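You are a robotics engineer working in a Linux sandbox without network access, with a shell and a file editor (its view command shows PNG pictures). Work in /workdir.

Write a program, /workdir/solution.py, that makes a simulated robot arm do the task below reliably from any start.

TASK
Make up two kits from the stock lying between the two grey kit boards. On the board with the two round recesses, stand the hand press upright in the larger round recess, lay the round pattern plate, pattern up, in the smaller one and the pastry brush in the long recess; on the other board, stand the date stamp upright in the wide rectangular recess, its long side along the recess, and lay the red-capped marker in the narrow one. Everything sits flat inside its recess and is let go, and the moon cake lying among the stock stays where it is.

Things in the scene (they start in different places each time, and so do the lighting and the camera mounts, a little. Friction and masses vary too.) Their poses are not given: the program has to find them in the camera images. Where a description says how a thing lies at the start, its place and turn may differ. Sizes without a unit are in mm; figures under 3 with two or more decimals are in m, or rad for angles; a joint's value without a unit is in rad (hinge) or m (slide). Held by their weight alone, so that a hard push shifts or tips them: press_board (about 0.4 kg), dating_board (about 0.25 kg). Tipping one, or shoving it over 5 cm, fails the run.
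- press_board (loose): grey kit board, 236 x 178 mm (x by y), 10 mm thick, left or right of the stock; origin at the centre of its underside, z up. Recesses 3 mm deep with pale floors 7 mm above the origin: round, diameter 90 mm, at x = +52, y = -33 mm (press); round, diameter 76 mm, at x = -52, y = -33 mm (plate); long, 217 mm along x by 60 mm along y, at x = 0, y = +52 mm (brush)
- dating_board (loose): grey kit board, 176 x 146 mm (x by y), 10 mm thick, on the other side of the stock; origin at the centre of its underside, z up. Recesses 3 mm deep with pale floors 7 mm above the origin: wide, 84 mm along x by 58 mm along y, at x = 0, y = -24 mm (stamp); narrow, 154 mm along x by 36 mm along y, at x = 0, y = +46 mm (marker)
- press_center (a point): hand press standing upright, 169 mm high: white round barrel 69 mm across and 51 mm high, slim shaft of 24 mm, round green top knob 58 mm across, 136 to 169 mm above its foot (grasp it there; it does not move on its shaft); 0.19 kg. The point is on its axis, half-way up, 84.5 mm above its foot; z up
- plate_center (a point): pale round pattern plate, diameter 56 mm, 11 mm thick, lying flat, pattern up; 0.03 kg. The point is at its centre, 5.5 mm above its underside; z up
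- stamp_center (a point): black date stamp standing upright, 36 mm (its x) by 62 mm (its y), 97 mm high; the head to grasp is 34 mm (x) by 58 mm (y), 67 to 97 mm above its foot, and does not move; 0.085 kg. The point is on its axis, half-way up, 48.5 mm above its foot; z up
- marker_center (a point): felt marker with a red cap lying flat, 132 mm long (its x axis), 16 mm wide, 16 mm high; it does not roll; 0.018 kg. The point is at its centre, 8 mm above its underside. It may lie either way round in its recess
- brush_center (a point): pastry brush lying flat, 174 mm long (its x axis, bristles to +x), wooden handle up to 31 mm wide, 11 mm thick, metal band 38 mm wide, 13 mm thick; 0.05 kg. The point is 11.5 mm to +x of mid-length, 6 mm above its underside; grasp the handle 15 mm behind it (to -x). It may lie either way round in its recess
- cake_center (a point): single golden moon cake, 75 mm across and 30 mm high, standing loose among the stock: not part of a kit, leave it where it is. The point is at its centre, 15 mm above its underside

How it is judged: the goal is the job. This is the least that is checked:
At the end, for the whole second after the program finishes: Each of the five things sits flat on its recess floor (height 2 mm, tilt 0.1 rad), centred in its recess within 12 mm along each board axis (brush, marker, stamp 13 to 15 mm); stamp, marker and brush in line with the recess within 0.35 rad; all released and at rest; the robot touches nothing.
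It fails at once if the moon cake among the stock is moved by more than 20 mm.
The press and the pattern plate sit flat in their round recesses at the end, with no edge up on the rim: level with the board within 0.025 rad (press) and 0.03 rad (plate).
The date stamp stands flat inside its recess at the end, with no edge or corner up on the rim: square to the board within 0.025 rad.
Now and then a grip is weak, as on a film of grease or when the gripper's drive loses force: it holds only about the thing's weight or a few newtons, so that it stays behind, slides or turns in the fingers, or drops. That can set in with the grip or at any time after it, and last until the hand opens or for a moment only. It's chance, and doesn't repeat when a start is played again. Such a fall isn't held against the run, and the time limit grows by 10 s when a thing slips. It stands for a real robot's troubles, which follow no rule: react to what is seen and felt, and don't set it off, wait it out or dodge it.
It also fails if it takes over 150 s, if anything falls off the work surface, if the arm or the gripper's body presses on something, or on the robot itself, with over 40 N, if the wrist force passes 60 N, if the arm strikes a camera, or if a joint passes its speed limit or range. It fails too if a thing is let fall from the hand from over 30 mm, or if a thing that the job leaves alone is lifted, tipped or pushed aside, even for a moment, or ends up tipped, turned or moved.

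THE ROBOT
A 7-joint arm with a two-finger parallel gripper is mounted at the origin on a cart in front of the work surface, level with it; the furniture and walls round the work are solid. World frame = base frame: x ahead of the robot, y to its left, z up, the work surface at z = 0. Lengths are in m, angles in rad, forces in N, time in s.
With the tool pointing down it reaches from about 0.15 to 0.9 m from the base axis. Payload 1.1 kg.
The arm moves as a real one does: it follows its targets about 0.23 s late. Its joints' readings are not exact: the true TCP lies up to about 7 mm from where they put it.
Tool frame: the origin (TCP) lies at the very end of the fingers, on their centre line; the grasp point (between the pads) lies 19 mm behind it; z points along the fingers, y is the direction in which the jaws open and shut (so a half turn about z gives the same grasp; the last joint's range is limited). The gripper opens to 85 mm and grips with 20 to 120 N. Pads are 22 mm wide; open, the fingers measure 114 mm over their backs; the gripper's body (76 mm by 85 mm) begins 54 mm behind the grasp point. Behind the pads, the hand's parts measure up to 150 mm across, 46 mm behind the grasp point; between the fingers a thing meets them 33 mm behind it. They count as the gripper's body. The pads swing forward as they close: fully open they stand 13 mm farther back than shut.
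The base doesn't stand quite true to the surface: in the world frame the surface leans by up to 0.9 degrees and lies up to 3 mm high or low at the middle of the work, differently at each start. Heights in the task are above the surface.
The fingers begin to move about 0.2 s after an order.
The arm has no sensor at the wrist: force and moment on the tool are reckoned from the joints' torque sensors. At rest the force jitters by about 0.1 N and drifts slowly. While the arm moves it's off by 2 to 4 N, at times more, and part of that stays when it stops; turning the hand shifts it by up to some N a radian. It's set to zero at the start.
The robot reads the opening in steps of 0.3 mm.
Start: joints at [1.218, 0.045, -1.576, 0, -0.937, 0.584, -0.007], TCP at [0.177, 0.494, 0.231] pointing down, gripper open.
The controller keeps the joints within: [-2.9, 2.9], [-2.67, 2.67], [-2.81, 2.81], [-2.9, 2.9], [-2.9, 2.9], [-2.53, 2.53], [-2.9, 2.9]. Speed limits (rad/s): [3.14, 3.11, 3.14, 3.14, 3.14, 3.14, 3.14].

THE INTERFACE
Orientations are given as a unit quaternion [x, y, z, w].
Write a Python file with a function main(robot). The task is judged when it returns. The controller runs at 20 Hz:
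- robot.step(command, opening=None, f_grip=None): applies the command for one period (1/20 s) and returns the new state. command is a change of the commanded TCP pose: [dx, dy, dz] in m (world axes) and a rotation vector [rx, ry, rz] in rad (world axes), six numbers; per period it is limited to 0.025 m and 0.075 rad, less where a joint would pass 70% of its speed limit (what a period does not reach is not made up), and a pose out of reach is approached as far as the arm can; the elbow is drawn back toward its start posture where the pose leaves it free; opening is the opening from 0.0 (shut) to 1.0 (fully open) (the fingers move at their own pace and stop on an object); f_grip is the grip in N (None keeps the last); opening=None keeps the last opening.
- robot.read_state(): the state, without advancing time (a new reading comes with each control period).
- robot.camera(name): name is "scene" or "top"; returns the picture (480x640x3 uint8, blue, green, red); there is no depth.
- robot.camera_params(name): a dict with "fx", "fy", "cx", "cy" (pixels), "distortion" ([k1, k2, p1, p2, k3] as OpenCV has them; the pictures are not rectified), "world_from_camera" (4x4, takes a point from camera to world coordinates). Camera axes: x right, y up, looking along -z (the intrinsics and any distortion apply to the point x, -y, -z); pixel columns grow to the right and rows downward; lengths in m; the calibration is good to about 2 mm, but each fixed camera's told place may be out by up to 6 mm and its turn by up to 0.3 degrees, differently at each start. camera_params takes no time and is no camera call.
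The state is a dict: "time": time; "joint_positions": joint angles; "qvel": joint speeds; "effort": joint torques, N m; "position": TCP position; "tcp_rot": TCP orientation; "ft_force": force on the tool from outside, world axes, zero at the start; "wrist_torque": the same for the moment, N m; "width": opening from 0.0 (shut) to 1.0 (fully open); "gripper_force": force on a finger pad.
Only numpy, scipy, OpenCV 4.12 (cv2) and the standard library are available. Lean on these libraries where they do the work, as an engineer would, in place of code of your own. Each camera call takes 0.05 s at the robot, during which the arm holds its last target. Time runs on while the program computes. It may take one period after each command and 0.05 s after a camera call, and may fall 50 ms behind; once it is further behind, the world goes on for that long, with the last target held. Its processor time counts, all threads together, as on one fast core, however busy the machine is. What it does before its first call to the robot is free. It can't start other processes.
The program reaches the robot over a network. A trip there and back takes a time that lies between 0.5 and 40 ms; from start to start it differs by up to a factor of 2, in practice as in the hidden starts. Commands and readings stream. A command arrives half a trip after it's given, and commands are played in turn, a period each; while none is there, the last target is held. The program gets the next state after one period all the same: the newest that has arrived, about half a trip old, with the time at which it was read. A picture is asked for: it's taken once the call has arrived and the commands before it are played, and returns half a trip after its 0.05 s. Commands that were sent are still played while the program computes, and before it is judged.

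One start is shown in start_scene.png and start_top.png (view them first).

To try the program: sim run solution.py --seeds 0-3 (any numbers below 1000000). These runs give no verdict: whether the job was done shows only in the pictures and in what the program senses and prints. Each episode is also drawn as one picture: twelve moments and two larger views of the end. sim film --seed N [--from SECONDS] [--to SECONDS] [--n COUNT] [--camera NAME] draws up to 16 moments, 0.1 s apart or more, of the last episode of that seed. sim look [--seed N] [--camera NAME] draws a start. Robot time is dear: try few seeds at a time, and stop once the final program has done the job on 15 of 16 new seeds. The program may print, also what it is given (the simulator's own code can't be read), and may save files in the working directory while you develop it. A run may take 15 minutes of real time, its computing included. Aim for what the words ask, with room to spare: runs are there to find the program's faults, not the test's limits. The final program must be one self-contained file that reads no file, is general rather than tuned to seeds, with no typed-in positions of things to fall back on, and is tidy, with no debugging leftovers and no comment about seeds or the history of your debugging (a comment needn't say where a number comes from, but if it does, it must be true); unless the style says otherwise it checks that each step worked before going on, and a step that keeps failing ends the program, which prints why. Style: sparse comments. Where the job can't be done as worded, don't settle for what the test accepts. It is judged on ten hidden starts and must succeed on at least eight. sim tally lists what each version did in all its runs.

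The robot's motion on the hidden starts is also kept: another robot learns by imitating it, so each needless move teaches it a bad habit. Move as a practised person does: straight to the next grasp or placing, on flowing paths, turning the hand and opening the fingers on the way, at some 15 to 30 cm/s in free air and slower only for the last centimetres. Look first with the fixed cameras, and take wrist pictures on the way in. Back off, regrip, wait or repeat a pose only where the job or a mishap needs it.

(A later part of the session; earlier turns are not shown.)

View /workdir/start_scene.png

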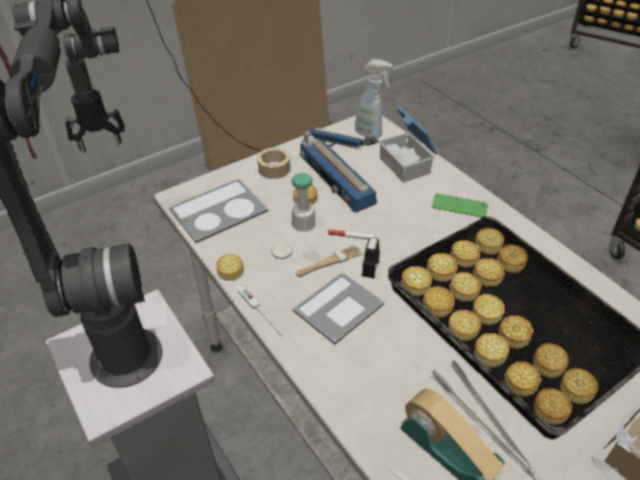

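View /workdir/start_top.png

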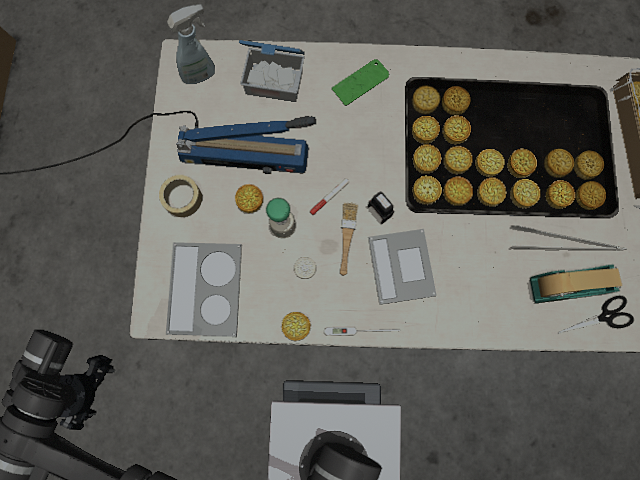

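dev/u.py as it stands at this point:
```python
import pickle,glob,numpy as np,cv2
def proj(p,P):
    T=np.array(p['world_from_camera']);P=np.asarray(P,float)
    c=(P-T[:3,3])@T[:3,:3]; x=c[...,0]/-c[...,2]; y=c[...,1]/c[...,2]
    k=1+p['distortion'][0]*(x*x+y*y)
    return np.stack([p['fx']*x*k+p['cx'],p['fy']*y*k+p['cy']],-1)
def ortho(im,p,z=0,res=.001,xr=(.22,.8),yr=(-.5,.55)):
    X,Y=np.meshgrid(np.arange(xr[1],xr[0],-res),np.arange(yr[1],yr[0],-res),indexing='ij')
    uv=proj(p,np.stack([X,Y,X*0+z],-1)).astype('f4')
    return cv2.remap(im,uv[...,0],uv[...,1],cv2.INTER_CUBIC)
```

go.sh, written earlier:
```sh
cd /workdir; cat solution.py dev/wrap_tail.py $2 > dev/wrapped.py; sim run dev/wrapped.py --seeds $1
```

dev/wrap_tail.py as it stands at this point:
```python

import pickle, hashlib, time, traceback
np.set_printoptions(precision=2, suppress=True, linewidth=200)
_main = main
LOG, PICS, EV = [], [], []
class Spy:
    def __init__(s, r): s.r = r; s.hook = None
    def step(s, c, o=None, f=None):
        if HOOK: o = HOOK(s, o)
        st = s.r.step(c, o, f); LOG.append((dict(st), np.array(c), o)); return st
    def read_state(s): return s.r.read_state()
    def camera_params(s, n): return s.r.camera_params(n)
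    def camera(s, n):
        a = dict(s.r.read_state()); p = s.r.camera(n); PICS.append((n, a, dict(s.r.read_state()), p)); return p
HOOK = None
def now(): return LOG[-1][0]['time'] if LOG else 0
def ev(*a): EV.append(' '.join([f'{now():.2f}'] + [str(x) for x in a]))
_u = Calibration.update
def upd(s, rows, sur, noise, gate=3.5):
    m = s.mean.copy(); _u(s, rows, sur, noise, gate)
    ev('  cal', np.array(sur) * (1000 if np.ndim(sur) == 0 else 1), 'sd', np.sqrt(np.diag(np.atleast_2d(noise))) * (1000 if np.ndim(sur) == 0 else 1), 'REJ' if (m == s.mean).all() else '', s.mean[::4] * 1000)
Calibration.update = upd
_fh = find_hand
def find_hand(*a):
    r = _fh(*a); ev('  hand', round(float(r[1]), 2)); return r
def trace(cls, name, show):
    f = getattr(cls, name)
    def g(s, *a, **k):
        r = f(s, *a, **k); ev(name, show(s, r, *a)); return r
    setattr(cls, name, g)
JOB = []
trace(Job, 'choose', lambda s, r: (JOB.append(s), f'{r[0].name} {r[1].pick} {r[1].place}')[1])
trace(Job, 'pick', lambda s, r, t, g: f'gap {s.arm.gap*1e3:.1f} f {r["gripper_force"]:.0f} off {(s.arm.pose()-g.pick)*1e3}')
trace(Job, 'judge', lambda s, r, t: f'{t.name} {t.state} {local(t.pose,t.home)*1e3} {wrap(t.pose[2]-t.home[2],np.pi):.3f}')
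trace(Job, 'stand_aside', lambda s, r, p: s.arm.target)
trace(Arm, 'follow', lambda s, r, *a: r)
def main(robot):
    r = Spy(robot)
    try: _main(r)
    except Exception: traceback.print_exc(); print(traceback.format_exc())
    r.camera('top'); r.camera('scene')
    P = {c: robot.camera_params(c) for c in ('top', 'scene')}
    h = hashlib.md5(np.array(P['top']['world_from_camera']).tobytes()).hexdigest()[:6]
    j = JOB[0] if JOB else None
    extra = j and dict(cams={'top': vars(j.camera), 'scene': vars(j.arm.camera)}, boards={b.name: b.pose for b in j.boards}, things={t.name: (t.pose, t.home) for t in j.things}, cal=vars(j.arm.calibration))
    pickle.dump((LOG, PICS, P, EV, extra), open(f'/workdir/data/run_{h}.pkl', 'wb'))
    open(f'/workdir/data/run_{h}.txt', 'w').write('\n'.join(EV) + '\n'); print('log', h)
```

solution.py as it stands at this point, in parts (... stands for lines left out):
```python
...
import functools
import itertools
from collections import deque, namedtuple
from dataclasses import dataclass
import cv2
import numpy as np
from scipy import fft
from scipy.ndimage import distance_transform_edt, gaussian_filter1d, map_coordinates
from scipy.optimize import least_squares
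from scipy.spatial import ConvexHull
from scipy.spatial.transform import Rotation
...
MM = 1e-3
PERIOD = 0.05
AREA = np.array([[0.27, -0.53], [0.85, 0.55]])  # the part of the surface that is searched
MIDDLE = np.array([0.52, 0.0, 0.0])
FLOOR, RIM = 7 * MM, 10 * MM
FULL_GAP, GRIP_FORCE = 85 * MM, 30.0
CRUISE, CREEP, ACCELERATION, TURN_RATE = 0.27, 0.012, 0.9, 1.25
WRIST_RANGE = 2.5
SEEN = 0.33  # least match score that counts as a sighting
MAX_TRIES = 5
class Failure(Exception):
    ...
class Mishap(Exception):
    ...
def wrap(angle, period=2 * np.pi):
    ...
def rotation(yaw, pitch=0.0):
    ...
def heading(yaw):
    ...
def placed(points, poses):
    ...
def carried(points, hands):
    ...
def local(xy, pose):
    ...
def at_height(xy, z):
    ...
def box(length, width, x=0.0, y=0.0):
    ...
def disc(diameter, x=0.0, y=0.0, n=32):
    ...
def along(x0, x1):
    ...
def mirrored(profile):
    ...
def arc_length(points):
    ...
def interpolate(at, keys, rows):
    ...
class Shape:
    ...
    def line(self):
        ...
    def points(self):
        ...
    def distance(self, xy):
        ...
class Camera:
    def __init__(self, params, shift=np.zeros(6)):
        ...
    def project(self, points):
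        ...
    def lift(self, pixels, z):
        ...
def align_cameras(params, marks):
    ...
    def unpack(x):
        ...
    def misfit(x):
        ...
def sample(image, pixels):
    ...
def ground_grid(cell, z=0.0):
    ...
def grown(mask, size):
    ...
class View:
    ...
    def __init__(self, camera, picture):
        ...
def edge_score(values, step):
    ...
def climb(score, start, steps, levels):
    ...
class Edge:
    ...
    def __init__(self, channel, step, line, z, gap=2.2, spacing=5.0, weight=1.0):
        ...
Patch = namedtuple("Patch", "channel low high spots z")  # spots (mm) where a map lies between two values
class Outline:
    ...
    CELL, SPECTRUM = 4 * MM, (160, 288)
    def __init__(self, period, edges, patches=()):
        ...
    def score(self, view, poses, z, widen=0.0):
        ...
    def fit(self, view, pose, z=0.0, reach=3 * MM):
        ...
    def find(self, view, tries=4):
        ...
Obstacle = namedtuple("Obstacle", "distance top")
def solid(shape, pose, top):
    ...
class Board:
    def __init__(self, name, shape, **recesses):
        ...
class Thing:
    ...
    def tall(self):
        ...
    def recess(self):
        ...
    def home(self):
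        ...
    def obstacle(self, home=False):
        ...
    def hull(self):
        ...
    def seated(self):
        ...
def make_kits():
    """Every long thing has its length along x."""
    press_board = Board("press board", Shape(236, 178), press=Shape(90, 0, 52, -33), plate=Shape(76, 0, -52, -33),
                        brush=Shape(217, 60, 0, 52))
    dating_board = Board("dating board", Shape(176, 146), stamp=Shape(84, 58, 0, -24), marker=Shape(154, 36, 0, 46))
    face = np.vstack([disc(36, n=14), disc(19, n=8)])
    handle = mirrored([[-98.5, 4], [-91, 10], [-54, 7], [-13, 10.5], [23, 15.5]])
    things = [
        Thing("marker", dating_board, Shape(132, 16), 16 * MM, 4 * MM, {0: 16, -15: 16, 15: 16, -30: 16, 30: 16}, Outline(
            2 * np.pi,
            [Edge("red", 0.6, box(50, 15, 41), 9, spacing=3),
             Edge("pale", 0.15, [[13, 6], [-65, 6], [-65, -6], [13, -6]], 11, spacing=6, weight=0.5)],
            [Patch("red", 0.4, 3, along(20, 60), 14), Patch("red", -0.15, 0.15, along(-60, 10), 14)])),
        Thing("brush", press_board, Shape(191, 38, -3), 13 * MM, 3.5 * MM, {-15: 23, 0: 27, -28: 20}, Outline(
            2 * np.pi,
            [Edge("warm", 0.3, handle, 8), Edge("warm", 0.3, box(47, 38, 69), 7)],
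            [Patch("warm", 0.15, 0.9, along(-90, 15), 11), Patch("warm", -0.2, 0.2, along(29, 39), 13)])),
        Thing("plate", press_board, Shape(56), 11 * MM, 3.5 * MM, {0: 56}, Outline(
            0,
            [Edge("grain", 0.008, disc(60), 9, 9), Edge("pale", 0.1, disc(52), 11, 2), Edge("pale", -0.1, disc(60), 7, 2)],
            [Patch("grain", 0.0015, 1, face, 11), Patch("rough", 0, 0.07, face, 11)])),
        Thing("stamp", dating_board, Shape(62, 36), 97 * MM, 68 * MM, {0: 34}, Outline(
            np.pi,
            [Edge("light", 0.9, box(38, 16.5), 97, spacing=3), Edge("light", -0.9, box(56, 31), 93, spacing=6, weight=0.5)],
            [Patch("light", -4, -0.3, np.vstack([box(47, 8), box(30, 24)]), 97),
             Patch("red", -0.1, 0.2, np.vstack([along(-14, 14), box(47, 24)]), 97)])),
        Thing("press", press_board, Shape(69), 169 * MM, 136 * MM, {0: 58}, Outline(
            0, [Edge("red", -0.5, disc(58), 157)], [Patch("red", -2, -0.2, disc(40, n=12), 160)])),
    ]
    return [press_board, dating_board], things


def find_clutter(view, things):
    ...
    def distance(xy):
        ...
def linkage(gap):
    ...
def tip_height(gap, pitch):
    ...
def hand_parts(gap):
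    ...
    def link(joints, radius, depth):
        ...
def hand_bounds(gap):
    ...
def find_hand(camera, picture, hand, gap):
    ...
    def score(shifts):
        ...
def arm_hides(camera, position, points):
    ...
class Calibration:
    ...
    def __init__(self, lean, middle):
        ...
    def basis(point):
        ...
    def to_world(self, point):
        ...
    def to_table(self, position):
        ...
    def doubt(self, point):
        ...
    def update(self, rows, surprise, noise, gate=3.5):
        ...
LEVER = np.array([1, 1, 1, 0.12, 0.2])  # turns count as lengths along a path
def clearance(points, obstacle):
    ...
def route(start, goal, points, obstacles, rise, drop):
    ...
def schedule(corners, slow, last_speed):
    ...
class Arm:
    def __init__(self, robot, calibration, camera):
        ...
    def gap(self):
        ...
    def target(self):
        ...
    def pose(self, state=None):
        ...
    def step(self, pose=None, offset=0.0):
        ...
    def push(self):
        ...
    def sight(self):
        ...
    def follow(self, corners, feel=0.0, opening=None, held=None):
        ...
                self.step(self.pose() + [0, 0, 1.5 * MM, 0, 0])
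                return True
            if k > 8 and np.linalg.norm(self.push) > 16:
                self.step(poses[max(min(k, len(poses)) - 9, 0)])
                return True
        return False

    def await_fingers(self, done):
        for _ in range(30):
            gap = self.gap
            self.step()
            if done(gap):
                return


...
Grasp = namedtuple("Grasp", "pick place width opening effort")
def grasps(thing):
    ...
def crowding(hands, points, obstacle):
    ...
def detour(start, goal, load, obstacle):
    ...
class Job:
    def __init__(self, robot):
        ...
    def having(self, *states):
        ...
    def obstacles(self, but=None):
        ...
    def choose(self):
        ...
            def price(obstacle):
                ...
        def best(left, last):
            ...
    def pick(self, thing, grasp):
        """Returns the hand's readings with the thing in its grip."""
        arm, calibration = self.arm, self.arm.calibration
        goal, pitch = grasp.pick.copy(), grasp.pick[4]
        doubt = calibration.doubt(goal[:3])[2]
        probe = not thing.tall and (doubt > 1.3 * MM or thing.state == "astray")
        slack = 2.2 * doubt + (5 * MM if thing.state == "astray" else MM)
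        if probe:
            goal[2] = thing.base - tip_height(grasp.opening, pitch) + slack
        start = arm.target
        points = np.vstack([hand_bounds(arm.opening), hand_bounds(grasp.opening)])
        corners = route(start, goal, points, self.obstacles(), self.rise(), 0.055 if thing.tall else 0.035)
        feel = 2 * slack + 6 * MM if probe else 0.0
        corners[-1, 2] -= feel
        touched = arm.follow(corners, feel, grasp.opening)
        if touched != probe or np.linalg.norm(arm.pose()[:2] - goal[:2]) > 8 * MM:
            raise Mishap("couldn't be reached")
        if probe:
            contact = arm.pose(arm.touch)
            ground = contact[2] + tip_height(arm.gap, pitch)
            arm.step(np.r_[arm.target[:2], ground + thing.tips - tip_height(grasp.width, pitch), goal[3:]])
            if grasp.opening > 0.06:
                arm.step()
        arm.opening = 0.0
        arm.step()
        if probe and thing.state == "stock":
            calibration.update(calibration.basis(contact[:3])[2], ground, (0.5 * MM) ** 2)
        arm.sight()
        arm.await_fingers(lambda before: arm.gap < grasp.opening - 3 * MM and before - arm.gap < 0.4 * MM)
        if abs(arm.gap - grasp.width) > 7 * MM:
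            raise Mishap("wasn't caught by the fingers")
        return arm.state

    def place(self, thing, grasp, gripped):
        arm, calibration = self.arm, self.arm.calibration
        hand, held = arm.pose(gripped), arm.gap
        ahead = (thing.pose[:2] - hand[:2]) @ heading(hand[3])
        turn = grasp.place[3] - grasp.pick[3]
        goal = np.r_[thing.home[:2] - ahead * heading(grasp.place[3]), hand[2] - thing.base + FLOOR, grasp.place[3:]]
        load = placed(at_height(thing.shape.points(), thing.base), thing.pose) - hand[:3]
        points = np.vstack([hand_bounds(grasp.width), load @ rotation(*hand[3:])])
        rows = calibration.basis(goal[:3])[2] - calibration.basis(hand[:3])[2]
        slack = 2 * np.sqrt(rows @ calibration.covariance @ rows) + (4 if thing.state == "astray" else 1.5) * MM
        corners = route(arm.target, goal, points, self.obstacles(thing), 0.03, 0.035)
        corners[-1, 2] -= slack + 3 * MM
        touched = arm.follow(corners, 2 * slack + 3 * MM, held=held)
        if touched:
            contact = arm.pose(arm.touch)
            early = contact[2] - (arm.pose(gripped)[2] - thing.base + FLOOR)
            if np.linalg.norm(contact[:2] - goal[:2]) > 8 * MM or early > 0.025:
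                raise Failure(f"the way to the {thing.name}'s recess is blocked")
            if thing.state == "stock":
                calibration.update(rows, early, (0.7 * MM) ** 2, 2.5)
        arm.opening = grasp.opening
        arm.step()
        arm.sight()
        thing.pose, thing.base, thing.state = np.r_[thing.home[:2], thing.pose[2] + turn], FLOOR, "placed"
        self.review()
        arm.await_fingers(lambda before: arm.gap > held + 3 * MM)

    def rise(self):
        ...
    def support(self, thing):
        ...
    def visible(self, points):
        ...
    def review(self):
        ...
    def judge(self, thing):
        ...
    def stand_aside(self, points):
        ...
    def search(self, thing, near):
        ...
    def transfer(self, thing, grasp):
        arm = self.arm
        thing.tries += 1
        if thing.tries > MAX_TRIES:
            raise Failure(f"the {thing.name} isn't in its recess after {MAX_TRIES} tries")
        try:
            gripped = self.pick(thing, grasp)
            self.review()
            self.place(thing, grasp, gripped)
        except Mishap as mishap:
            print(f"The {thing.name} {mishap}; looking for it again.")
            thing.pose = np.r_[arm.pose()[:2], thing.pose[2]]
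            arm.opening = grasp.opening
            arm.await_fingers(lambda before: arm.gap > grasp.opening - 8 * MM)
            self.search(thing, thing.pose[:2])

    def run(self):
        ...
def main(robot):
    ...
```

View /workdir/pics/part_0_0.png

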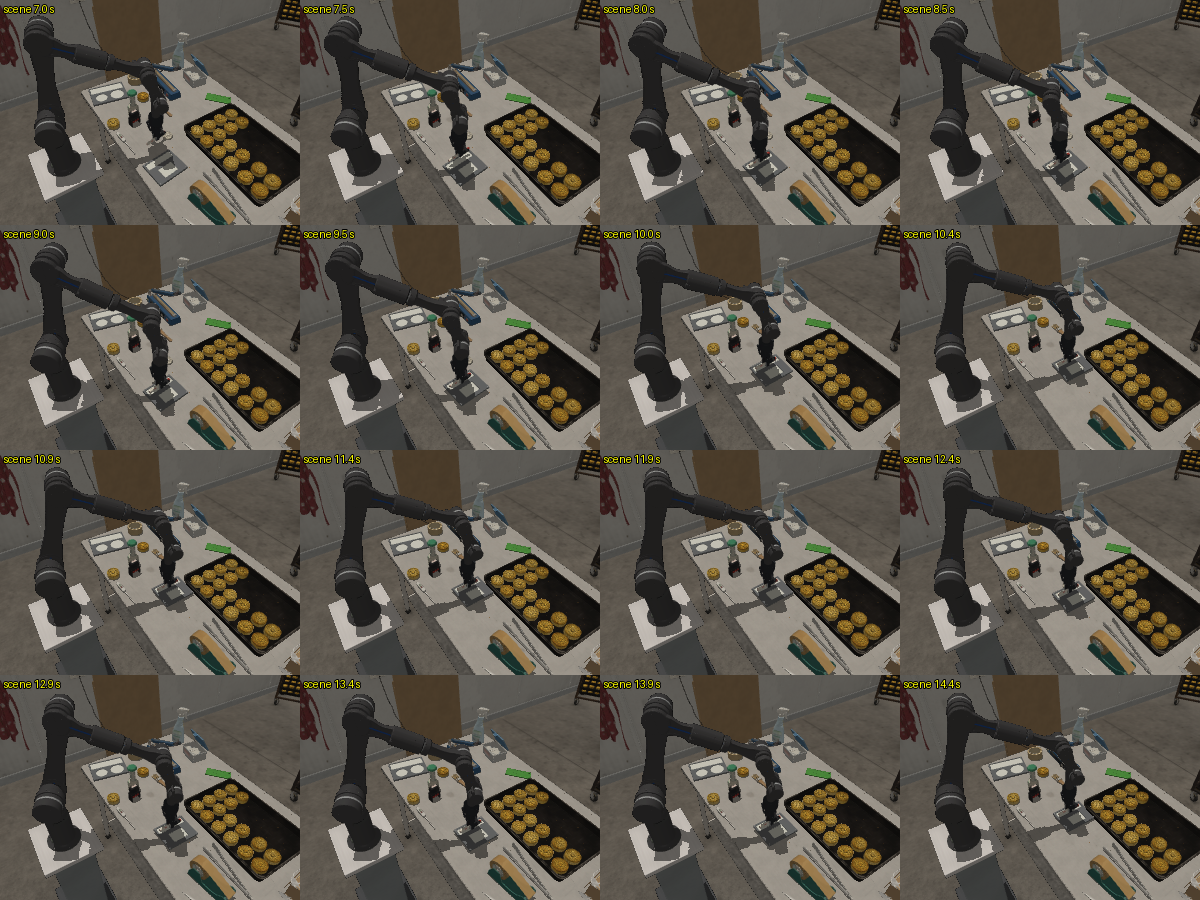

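```bash
cd /workdir; python3 - <<'E'
s=open('dev/wrap_tail.py').read()
s=s.replace('''    except Exception: traceback.print_exc(); print(traceback.format_exc())
    r.camera('top'); r.camera('scene')
    P = {c: robot.camera_params(c) for c in ('top', 'scene')}
''','''    except BaseException: print(traceback.format_exc()[-600:])
    try: r.camera('top'); r.camera('scene')
    except BaseException: pass
    save(P)
def save(P):
''').replace('''    r = Spy(robot)
''','''    r = Spy(robot); P = PP; P.update({c: robot.camera_params(c) for c in ('top', 'scene')})
''').replace("HOOK = None\n","HOOK = None; PP = {}\n").replace("LOG.append((dict(st), np.array(c), o)); return st","""LOG.append((dict(st), np.array(c), o))
        if np.linalg.norm(st['ft_force']) > 48: print('FORCE', st['time'], st['ft_force']); save(PP)
        return st""")
open('dev/wrap_tail.py','w').write(s)
E
cat > dev/stop.py <<'E'
def HOOK(s,o):
    if now()>10.2: raise SystemExit
    return o
E
cat > dev/show.py <<'E'
import sys,pickle,numpy as np
np.set_printoptions(precision=1,suppress=True,linewidth=200)
LOG,PICS,P,EV,X=pickle.load(open(f'data/run_{sys.argv[1]}.pkl','rb'))
p=PICS[0][1]['position'].copy()
for s,c,o in LOG:
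    p=p+c[:3]
    if any(float(a)<s['time']<float(b) for a,b in zip(sys.argv[2::2],sys.argv[3::2])): print(f"{s['time']:.3f}",p*1e3,s['position']*1e3,s['ft_force'],f"o{o*85:.0f} w{s['width']*85:.1f} g{s['gripper_force']:.1f}")
E
bash dev/go.sh 0 dev/stop.py;  cat data/run_0d0807.txt; python3 dev/show.py 0d0807 4.4 6.9 7.7 10.2
```

```text
seed 0: ran (11.67 s, 0.4 s of it while the program computed)
  peaks (forces smoothed over 0.04 s; joint_speed as a share of its limit): {'wrist_N': 22.44, 'joint_speed': 0.2}
  printed:
     ev(name, show(s, r, *a)); return r
      File "/workdir/dev/wrapped.py", line 673, in follow
        self.step(pose, offset)
        ~~~~~~~~~^^^^^^^^^^^^^^
      File "/workdir/dev/wrapped.py", line 631, in step
        self.state = self.robot.step(command, self.opening / FULL_GAP, GRIP_FORCE)
                     ~~~~~~~~~~~~~~~^^^^^^^^^^^^^^^^^^^^^^^^^^^^^^^^^^^^^^^^^^^^^^
      File "/workdir/dev/wrapped.py", line 973, in step
        if HOOK: o = HOOK(s, o)
                     ~~~~^^^^^^
      File "/workdir/dev/wrapped.py", line 1017, in HOOK
        if now()>10.2: raise SystemExit
                       ^^^^^^^^^^^^^^^^
    SystemExit
    
    log 0d0807
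seed 0 drawn, picture: /workdir/pics/film_23_0.png
1 run
0.00   hand 0.67
0.00   cal [ 2.1 -0.4] sd [0.35 0.35]  [-2.61  0.49  0.11]
0.00 choose marker [ 0.51 -0.04  0.    0.26  0.  ] [ 0.42 -0.26  0.01  0.09  0.  ]
4.68   hand 0.79
4.68   cal [-0.6  1.1] sd [0.35 0.55]  [-0.56  1.08  1.75]
5.64 follow True
5.74   cal 4.60437077413099 sd [0.5]  [-2.47 -2.17  6.17]
5.74   hand 0.76
5.74   cal [-0.2  0.3] sd [0.35 0.35]  [-1.88 -1.7   6.17]
6.16 pick gap 14.6 f 34 off [ 0.39  2.83 -2.38 -0.01  1.92]
8.88 follow True
8.88   cal -1.0770467816138023 sd [0.7]  [-1.88 -1.72  6.29]
8.93   hand 0.72
8.93   cal [-0.5 -0.3] sd [0.35 0.35]  [-1.92 -1.83  6.29]
9.15 choose plate [ 0.55 -0.14 -0.    0.    0.  ] [0.38 0.37 0.01 0.   0.  ]
4.433 [509.5 -37.6  21.2] [509.7 -37.6  52.9] [ 4.4 -2.4  0.3] o42 w42.1 g0.0
4.483 [509.5 -37.6  18. ] [509.6 -37.6  44.7] [ 3.4 -2.3  0.9] o42 w42.1 g0.0
4.533 [509.5 -37.6  15.3] [509.6 -37.6  37.7] [ 3.8 -3.2  0.4] o42 w42.1 g0.0
4.583 [509.5 -37.5  13.2] [509.6 -37.6  31.8] [ 3.8 -3.2  0.3] o42 w42.1 g0.0
4.633 [509.5 -37.5  11.4] [509.7 -37.6  27. ] [ 3.  -2.9  0.1] o42 w42.1 g0.0
4.683 [509.5 -37.5  10. ] [509.8 -37.6  23. ] [ 3.6 -3.1  0.2] o42 w42.1 g0.0
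4.792 [510.3 -37.3   9.4] [509.9 -37.6  16.7] [ 3.1 -3.  -0.3] o42 w42.1 g0.0
4.842 [510.8 -37.1   8.8] [509.8 -37.6  14.7] [ 3.8 -3.1  0.4] o42 w42.1 g0.0
4.892 [511.1 -37.    8.3] [509.9 -37.6  13.2] [ 3.6 -2.7 -0.1] o42 w42.1 g0.0
4.942 [511.3 -37.    7.8] [510.2 -37.6  12.2] [ 3.3 -2.5 -0.2] o42 w42.1 g0.0
4.992 [511.4 -36.9   7.2] [510.5 -37.6  11.2] [ 3.2 -3.1 -0. ] o42 w42.1 g0.0
5.042 [511.5 -36.9   6.7] [510.6 -37.6  10.3] [ 3.7 -3.2  0.6] o42 w42.1 g0.0
5.092 [511.6 -36.9   6.2] [510.7 -37.7   9.4] [ 3.5 -3.3  0.4] o42 w42.1 g0.0
5.142 [511.6 -36.9   5.6] [510.8 -37.7   8.7] [ 3.4 -3.7  0.1] o42 w42.1 g0.0
5.192 [511.6 -36.8   5. ] [510.9 -37.6   8. ] [ 2.8 -4.1  1.3] o42 w42.1 g0.0
5.242 [511.6 -36.8   4.4] [511.  -37.5   7.4] [ 3.3 -3.5  0.8] o42 w42.1 g0.0
5.292 [511.7 -36.8   3.8] [511.1 -37.3   6.9] [ 3.4 -3.6  0.9] o42 w42.1 g0.0
5.342 [511.7 -36.8   3.2] [511.3 -37.2   6.3] [ 3.3 -3.   0.2] o42 w42.1 g0.0
5.392 [511.7 -36.8   2.6] [511.5 -37.    5.8] [ 3.6 -3.   0.6] o42 w42.1 g0.0
5.442 [511.7 -36.8   2. ] [511.7 -36.9   5.3] [ 3.5 -4.   0.7] o42 w42.1 g0.0
5.492 [511.7 -36.8   1.4] [511.9 -36.8   4.8] [ 3.7 -3.7  0.4] o42 w42.1 g0.0
5.542 [511.7 -36.8   0.8] [512.1 -36.8   4.3] [ 3.7 -3.8  0.1] o42 w42.1 g0.0
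5.592 [511.7 -36.8   0.2] [512.2 -36.7   3.9] [ 1.7 -4.2  7.5] o42 w42.1 g4.0
5.642 [512.2 -37.    5.1] [512.2 -36.8   3.8] [-0.1 -4.2 18.2] o42 w42.1 g9.0
5.692 [512.1 -37.    9.7] [512.2 -36.7   3.8] [-0.1 -4.3 17.7] o42 w42.1 g8.7
5.742 [512.1 -37.    9.7] [512.2 -36.7   3.8] [ 0.1 -4.3 17.8] o0 w42.1 g8.7
5.858 [512.1 -37.    9.7] [512.2 -36.7   4. ] [ 2.2 -3.5  1.6] o0 w42.1 g0.7
5.908 [512.1 -37.    9.7] [512.4 -36.7   4.2] [ 3.8 -3.6 -0.1] o0 w41.4 g0.0
5.958 [512.1 -37.    9.7] [512.4 -36.8   4.8] [ 4.5 -8.5  5.2] o0 w35.1 g3.1
6.008 [512.1 -37.    9.7] [511.7 -36.7   5.5] [ 4.1 -2.9 -0.9] o0 w27.5 g0.0
6.058 [512.1 -37.    9.7] [510.6 -36.5   6.1] [ 3.8 -2.6 -1. ] o0 w20.2 g0.0
6.108 [512.1 -37.    9.7] [510.4 -36.5   6.8] [ 4.1 -2.2 -1.6] o0 w14.6 g34.5
6.158 [512.1 -37.    9.7] [510.8 -36.6   7.5] [ 3.9 -2.3 -1.7] o0 w14.6 g34.5
6.275 [512.1 -37.1  11.8] [511.7 -36.6   8.9] [ 4.2 -2.9 -1.8] o0 w14.6 g34.5
6.325 [512.1 -37.2  16.1] [511.9 -36.6   9.3] [ 4.  -2.6 -1.7] o0 w14.6 g34.5
6.375 [512.  -37.6  22.4] [511.8 -36.6   9.9] [ 4.7 -2.7 -1.8] o0 w14.6 g34.5
6.425 [511.4 -39.   29.8] [511.6 -36.6  11.2] [ 3.5 -2.9 -1.5] o0 w14.6 g34.5
6.475 [510.2 -41.9  35.1] [511.3 -36.6  13.6] [ 3.8 -2.6 -1.7] o0 w14.6 g34.5
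6.525 [508.1 -47.   38.3] [511.2 -36.5  17.4] [ 4.  -3.6 -2.5] o0 w14.6 g34.5
6.575 [504.6 -55.3  40. ] [511.3 -37.   22.4] [ 4.1 -1.7 -1.5] o0 w14.6 g34.5
6.625 [499.9 -66.6  40.6] [511.2 -38.7  27.5] [ 3.7 -2.  -1. ] o0 w14.6 g34.5
6.675 [494.6 -79.   41.1] [510.5 -42.2  32.1] [ 3.5 -0.8 -1.3] o0 w14.6 g34.5
6.725 [489.4 -91.4  41.5] [509.4 -47.9  36.3] [ 4.2 -1.2 -1.5] o0 w14.6 g34.5
6.775 [ 484.2 -103.9   41.9] [508.3 -55.9  39.9] [ 4.1 -1.3 -0.4] o0 w14.6 g34.5
6.825 [ 479.  -116.3   42.3] [505.5 -65.5  42.3] [ 5.3 -1.6 -0.5] o0 w14.6 g34.5
6.875 [ 473.8 -128.7   42.8] [501.2 -76.1  43.7] [ 4.4 -1.4 -0.3] o0 w14.6 g34.5
7.725 [ 418.2 -260.8   25.3] [ 421.6 -252.9   42.1] [ 4.2 -3.2 -1. ] o0 w14.6 g34.5
7.775 [ 418.2 -260.9   23.3] [ 421.6 -255.7   39.1] [ 4.5 -2.6 -0.1] o0 w14.6 g34.5
7.825 [ 418.2 -260.9   21.6] [ 421.9 -257.7   36.2] [ 4.  -4.2  0.4] o0 w14.6 g34.5
7.875 [ 418.1 -260.9   20.2] [ 421.8 -258.9   33.2] [ 4.8 -3.8  0.8] o0 w14.6 g34.5
7.925 [ 418.1 -260.9   19.1] [ 421.2 -259.5   30.2] [ 4.8 -4.2 -0.9] o0 w14.6 g34.5
7.975 [ 418.1 -260.9   18.2] [ 420.4 -259.7   27.4] [ 4.1 -4.5  0.3] o0 w14.6 g34.5
8.025 [ 418.1 -260.9   17.4] [ 419.8 -259.7   25. ] [ 4.3 -3.5  0.4] o0 w14.6 g34.5
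8.075 [ 418.1 -260.9   16.7] [ 419.3 -259.8   23. ] [ 5.  -3.3  0.1] o0 w14.6 g34.5
8.125 [ 418.1 -260.9   16.1] [ 419.  -259.9   21.5] [ 4.5 -3.4  0.4] o0 w14.6 g34.5
8.175 [ 418.1 -260.9   15.5] [ 418.9 -260.1   20.2] [ 4.3 -3.8  0.2] o0 w14.6 g34.5
8.225 [ 418.1 -260.9   14.9] [ 418.8 -260.2   19.2] [ 3.8 -4.   0.9] o0 w14.6 g34.5
8.275 [ 418.1 -260.9   14.4] [ 418.7 -260.3   18.3] [ 3.8 -4.1  1. ] o0 w14.6 g34.5
8.325 [ 418.1 -260.8   13.8] [ 418.6 -260.4   17.6] [ 3.7 -4.6  1.5] o0 w14.6 g34.5
8.375 [ 418.1 -260.8   13.2] [ 418.6 -260.4   16.8] [ 3.7 -4.6  0.8] o0 w14.6 g34.5
8.425 [ 418.1 -260.8   12.6] [ 418.5 -260.5   16.1] [ 3.6 -4.2  1. ] o0 w14.6 g34.5
8.475 [ 418.1 -260.8   12. ] [ 418.5 -260.5   15.5] [ 4.3 -4.3  0.7] o0 w14.6 g34.5
8.525 [ 418.1 -260.8   11.4] [ 418.4 -260.6   14.8] [ 4.2 -4.2  0.6] o0 w14.6 g34.5
8.575 [ 418.1 -260.8   10.8] [ 418.4 -260.6   14.2] [ 4.1 -3.8  0.5] o0 w14.6 g34.5
8.625 [ 418.1 -260.8   10.2] [ 418.4 -260.6   13.5] [ 4.  -4.4  0.1] o0 w14.6 g34.5
8.675 [ 418.1 -260.8    9.6] [ 418.3 -260.6   12.9] [ 4.  -4.1  0.4] o0 w14.6 g34.5
8.725 [ 418.1 -260.8    9. ] [ 418.3 -260.6   12.3] [ 4.1 -4.1  0.5] o0 w14.6 g34.5
8.775 [ 418.1 -260.8    8.4] [ 418.3 -260.6   11.7] [ 4.7 -3.8  1.4] o0 w14.6 g34.7
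8.825 [ 418.1 -260.8    7.8] [ 418.3 -260.6   11.6] [ 2.6 -2.2 18.1] o0 w14.6 g36.8
8.875 [ 418.3 -260.8   12.8] [ 418.3 -260.6   11.6] [ 1.8 -1.7 18.9] o0 w14.6 g36.9
8.925 [ 418.3 -260.8   12.8] [ 418.3 -260.6   11.6] [ 1.3 -1.3 22.6] o42 w14.6 g37.4
9.100 [ 418.3 -260.8   12.8] [ 418.3 -260.6   11.4] [ 5.6 -4.7  0.9] o42 w15.9 g0.0
9.150 [ 418.3 -260.8   12.8] [ 418.1 -260.5   11.3] [ 4.  -3.5 -0.3] o42 w22.9 g2.5
9.200 [ 418.3 -260.9   15. ] [ 418.1 -260.6   11.3] [ 4.3 -4.2 -1.2] o42 w24.5 g30.6
9.250 [ 418.3 -260.9   19.3] [ 418.1 -260.6   11.3] [ 4.4 -3.8 -1.2] o42 w24.5 g30.6
9.300 [ 418.3 -261.    25.8] [ 418.1 -260.6   11.3] [ 4.5 -3.9 -1.3] o42 w24.5 g30.6
9.350 [ 418.6 -260.8   34.2] [ 418.  -260.5   11.8] [ 5.8 -4.1 -3.3] o42 w24.5 g30.6
9.400 [ 419.9 -259.7   41.9] [ 416.7 -259.7   13.5] [ 4.1 -4.6 -4.6] o42 w24.5 g30.6
9.450 [ 422.3 -257.6   46.3] [ 415.2 -258.7   17. ] [ 3.6 -3.9 -4.8] o42 w24.5 g30.6
9.500 [ 426.5 -253.8   48.6] [ 415.  -258.6   22.6] [ 4.1 -3.1 -5.4] o42 w24.5 g30.6
9.550 [ 433.3 -247.7   49.2] [ 416.6 -259.2   29.4] [ 2.5 -4.1 -3.8] o42 w24.5 g30.6
9.600 [ 442.4 -239.4   48.6] [ 419.4 -259.1   35.9] [ 3.1 -5.7 -3.2] o82 w24.5 g30.6
9.650 [ 452.4 -230.3   47.7] [ 423.4 -257.4   41.2] [ 2.4 -6.4 -2.6] o82 w24.5 g30.6
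9.700 [ 462.4 -221.3   46.8] [ 428.5 -253.8   44.7] [ 3.3 -5.9 -4.1] o82 w24.5 g30.6
9.750 [ 472.3 -212.2   45.9] [ 435.  -248.5   47.7] [ 2.6 -6.  -3.1] o82 w24.5 g30.6
9.800 [ 482.3 -203.2   45. ] [ 442.6 -242.    49.6] [ 4.  -5.1 -1.9] o82 w24.5 g30.6
9.850 [ 492.3 -194.1   44.1] [ 450.5 -234.3   50.3] [ 3.7 -5.1 -2.2] o82 w24.5 g30.6
9.900 [ 502.2 -185.    43.2] [ 458.8 -225.9   50.2] [ 3.1 -4.8 -2.1] o82 w24.5 g30.6
9.950 [ 512.2 -176.    42.2] [ 467.9 -217.5   49.7] [ 3.3 -5.4 -3.1] o82 w24.5 g30.6
10.000 [ 522.2 -166.9   41.3] [ 477.4 -208.8   49. ] [ 2.9 -5.  -3.7] o82 w24.5 g30.6
10.050 [ 532.1 -157.9   40.4] [ 487.1 -200.1   48.2] [ 3.5 -3.8 -2.4] o82 w24.5 g30.6
10.100 [ 540.5 -150.3   39.1] [ 496.9 -191.2   47.4] [ 4.  -4.8 -1.4] o82 w24.5 g30.6
10.150 [ 546.3 -145.    36.7] [ 506.8 -182.3   46.6] [ 4.1 -4.8 -2.2] o82 w24.5 g30.6
```

```bash
cd /workdir; python3 - <<'E'
s=open('solution.py').read()
s=s.replace('''            arm.step(np.r_[arm.target[:2], ground + thing.tips - tip_height(grasp.width, pitch), goal[3:]])
            if grasp.opening > 0.06:
                arm.step()
''','''            arm.ease_up(ground + thing.tips - tip_height(grasp.width, pitch))
''')
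s=s.replace('''    def await_fingers(''','''    def ease_up(self, z):
        """Starts the hand from a touch up to height z. The arm is slow to unload, so it is led on a little."""
        pose, low = self.target, self.pose()[2]
        for k in range(12):
            pose[2] = z + (3 * MM if k < 4 else 0)
            self.step(pose)
            if k >= 4 and self.pose()[2] > low + 0.25 * (z - low):
                return

    def await_fingers(''')
s=s.replace('''lambda before: arm.gap < grasp.opening - 3 * MM and before - arm.gap < 0.4 * MM)''','''lambda before: arm.gap < grasp.opening - 3 * MM and before - arm.gap < 0.4 * MM)''')
s=s.replace('''        arm.opening = grasp.opening
        arm.step()
        arm.sight()
        thing.pose,''','''        room = (thing.recess.width or thing.recess.length) * MM - 15 * MM  # any wider, the fingers could wedge in it
        arm.opening = grasp.opening if thing.tall else min(grasp.opening, max(room, held + 5 * MM))
        arm.step()
        arm.sight()
        thing.pose,''')
s=s.replace("16 * MM, 4 * MM, {0: 16, -15: 16, 15: 16, -30: 16, 30: 16}","16 * MM, 4.5 * MM, dict.fromkeys((0, -15, 15, -30, 30), 15)").replace("3.5 * MM, {","4 * MM, {")
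open('solution.py','w').write(s)
E
cat > dev/end.py <<'E'
import sys,pickle,numpy as np,cv2
sys.path.insert(0,'dev')
from u import proj
rows=[]
for h in sys.argv[1:]:
    LOG,PICS,P,EV,X=pickle.load(open(f'data/run_{h}.pkl','rb'));t=[]
    for n,a,b,im in PICS[-2:]:
        for bd in X['boards'].values():
            u,v=proj(P[n],[*bd[:2],.03]).astype(int)
            t.append(cv2.resize(cv2.copyMakeBorder(im,60,60,60,60,0)[v:v+120,u:u+120],None,fx=3.5,fy=3.5,interpolation=cv2.INTER_CUBIC))
    rows.append(np.hstack(t))
cv2.imwrite('pics/end.png',np.vstack(rows))
E
bash dev/go.sh 0;  cat data/run_0d0807.txt; python3 dev/end.py 0d0807
```

View /workdir/pics/end.png

```text
seed 0: ran (64.87 s, 0.42 s of it while the program computed)
  peaks (forces smoothed over 0.04 s; joint_speed as a share of its limit): {'wrist_N': 18.93, 'joint_speed': 0.49}
  printed:
    Both kits are made up. Seen off centre, in mm: marker 4.5, brush 9.6, plate 7.2, stamp 2.8, press 4.6.
    log 0d0807
seed 0 drawn, picture: /workdir/pics/film_24_0.png
1 run
0.00   hand 0.67
0.00   cal [ 2.1 -0.3] sd [0.35 0.35]  [-2.57  0.55  0.22]
0.00 choose marker [ 0.51 -0.04  0.    0.26  0.  ] [ 0.42 -0.26  0.01  0.09  0.  ]
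4.70   hand 0.79
4.70   cal [-0.7  1.1] sd [0.35 0.55]  [-0.34  0.98  1.89]
5.66 follow True
6.01   cal 4.451742782603017 sd [0.5]  [-2.19 -2.17  6.16]
6.01   hand 0.76
6.01   cal [0.  0.4] sd [0.36 0.37]  [-1.72 -1.38  6.16]
6.42 pick gap 14.6 f 32 off [ 1.68  2.4   0.21 -0.12 -1.35]
9.04 follow True
9.04   cal -0.3677529383847491 sd [0.7]  [-1.72 -1.38  6.2 ]
9.09   hand 0.76
9.09   cal [-0.6 -0.3] sd [0.35 0.35]  [-1.75 -1.49  6.21]
9.32 choose plate [ 0.55 -0.14 -0.    0.    0.  ] [0.38 0.37 0.01 0.   0.  ]
11.07 follow False
11.12   hand 0.77
11.12   cal [0.6 0.1] sd [0.36 0.35]  [-2.03 -1.19  6.21]
11.57 pick gap 54.4 f 31 off [ 0.91 -0.66  0.92  0.05 -1.74]
14.54   hand 0.76
14.54   cal [ 0. -1.] sd [0.36 0.46]  [-2.52 -1.88  6.18]
15.56 follow True
15.56   cal 0.48867423720664466 sd [0.7]  [-2.53 -1.89  6.19]
15.61   hand 0.74
15.61   cal [-0.3 -0.4] sd [0.35 0.35]  [-2.58 -2.3   6.17]
15.61 judge marker astray [-0.38 -4.11] 0.076
15.83 choose marker [ 0.42 -0.26  0.01  0.17  0.  ] [ 0.42 -0.26  0.01  0.09  0.  ]
19.93 follow True
20.28   hand 0.71
20.28   cal [-0.2  0.1] sd [0.37 0.37]  [-2.54 -2.29  6.17]
20.70 pick gap 14.3 f 31 off [ 0.13 -0.34  3.28  0.23 -1.26]
20.70 judge plate done [ 2.52 -6.76] 0.201
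22.36 follow True
22.41   hand 0.75
22.41   cal [0.2 0.3] sd [0.35 0.35]  [-2.53 -2.24  6.17]
22.63 choose brush [ 0.66  0.06  0.   -1.52  0.  ] [ 0.47  0.44  0.01 -0.2   0.  ]
25.23 follow False
25.28   hand 0.7
25.28   cal [0.  0.5] sd [0.35 0.35]  [-2.36 -1.97  6.19]
25.69 pick gap 26.2 f 29 off [ 0.59 -0.91  1.11  0.26 -1.39]
25.69 judge marker astray [ 1.45 -4.65] 0.045
29.01 follow True
29.01   cal 0.15387971352687213 sd [0.7]  [-2.36 -1.97  6.19]
29.06   hand 0.7
29.06   cal [ 0.2 -1. ] sd [0.35 0.35]  [-2.73 -2.43  6.17]
29.28 choose press [0.49 0.14 0.13 0.   0.  ] [0.49 0.35 0.14 0.   0.  ]
31.58 follow False
31.63   hand 0.69
31.63   cal [ 0.6 -0.2] sd [0.35 0.37]  [-2.69 -2.44  6.15]
32.10 pick gap 54.0 f 31 off [ 1.08  0.03  1.09  0.01 -2.4 ]
32.10 judge brush done [-5.71 -7.67] -0.005
34.22 follow True
34.22   cal 2.736037260794993 sd [0.7] REJ [-2.69 -2.44  6.15]
34.27   hand 0.54
34.27   cal [0.8 0.2] sd [0.35 0.35]  [-2.68 -2.46  6.16]
34.49 choose marker [ 0.42 -0.26  0.01  0.14  0.  ] [ 0.42 -0.26  0.01  0.09  0.  ]
38.54 follow True
38.89   hand 0.71
38.89   cal [0.2 0. ] sd [0.35 0.36]  [-2.71 -2.45  6.16]
39.30 pick gap 14.3 f 32 off [ 0.22 -0.19  3.4   0.28 -1.1 ]
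39.30 judge press done [ 3.32 -3.15] 0.201
40.97 follow True
41.02   hand 0.75
41.02   cal [0.2 0.2] sd [0.35 0.35]  [-2.71 -2.41  6.16]
41.24 choose stamp [0.45 0.05 0.07 0.1  0.  ] [ 0.42 -0.33  0.07  0.09  0.  ]
43.49 follow False
43.54   hand 0.61
43.54   cal [ 0.2 -0.5] sd [0.35 0.36]  [-2.77 -2.47  6.16]
43.96 pick gap 33.5 f 32 off [ 0.63  0.17  0.79 -0.11 -1.87]
43.96 judge marker astray [ 1.08 -4.62] 0.053
46.88 follow True
46.88   cal 0.8829670901319697 sd [0.7]  [-2.75 -2.41  6.13]
46.92   hand 0.52
46.92   cal [1.3 0.8] sd [0.35 0.35] REJ [-2.75 -2.41  6.13]
47.13 choose marker [ 0.45 -0.26  0.02  0.15  0.45] [ 0.45 -0.26  0.02  0.09  0.45]
49.68 follow True
50.03   hand 0.49
50.03   cal [ 0.8 -0.4] sd [0.35 0.36]  [-2.88 -2.42  6.13]
50.45 pick gap 14.3 f 31 off [-0.   -0.05  0.51  0.4   0.21]
52.05 follow True
52.10   hand 0.61
52.10   cal [-0.1  1.1] sd [0.35 0.35]  [-2.78 -2.3   6.13]
53.77 follow False
53.77 stand_aside [ 0.52 -0.39  0.05  0.09  0.  ]
53.77 judge marker astray [ 1.01 -5.37] 0.038
54.62 follow False
54.62 stand_aside [ 0.49 -0.43  0.05  0.09  0.  ]
54.62 judge stamp done [ 2.41 -1.46] 0.033
54.62 choose marker [ 0.45 -0.26  0.02  0.13  0.45] [ 0.39 -0.26  0.02 -3.05  0.45]
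57.04 follow True
57.39   hand 0.47
57.39   cal [ 0.7 -0.4] sd [0.35 0.36]  [-2.87 -2.32  6.13]
57.81 pick gap 14.3 f 31 off [-0.37  0.12  0.45  0.47  0.51]
61.96 follow True
62.01   hand 0.67
62.01   cal [-1.  -0.2] sd [0.35 0.35]  [-2.85 -2.34  6.13]
63.38 follow False
63.38 stand_aside [ 0.38 -0.33  0.09 -3.05  0.  ]
63.38 judge marker done [-4.52  0.04] 0.000
```

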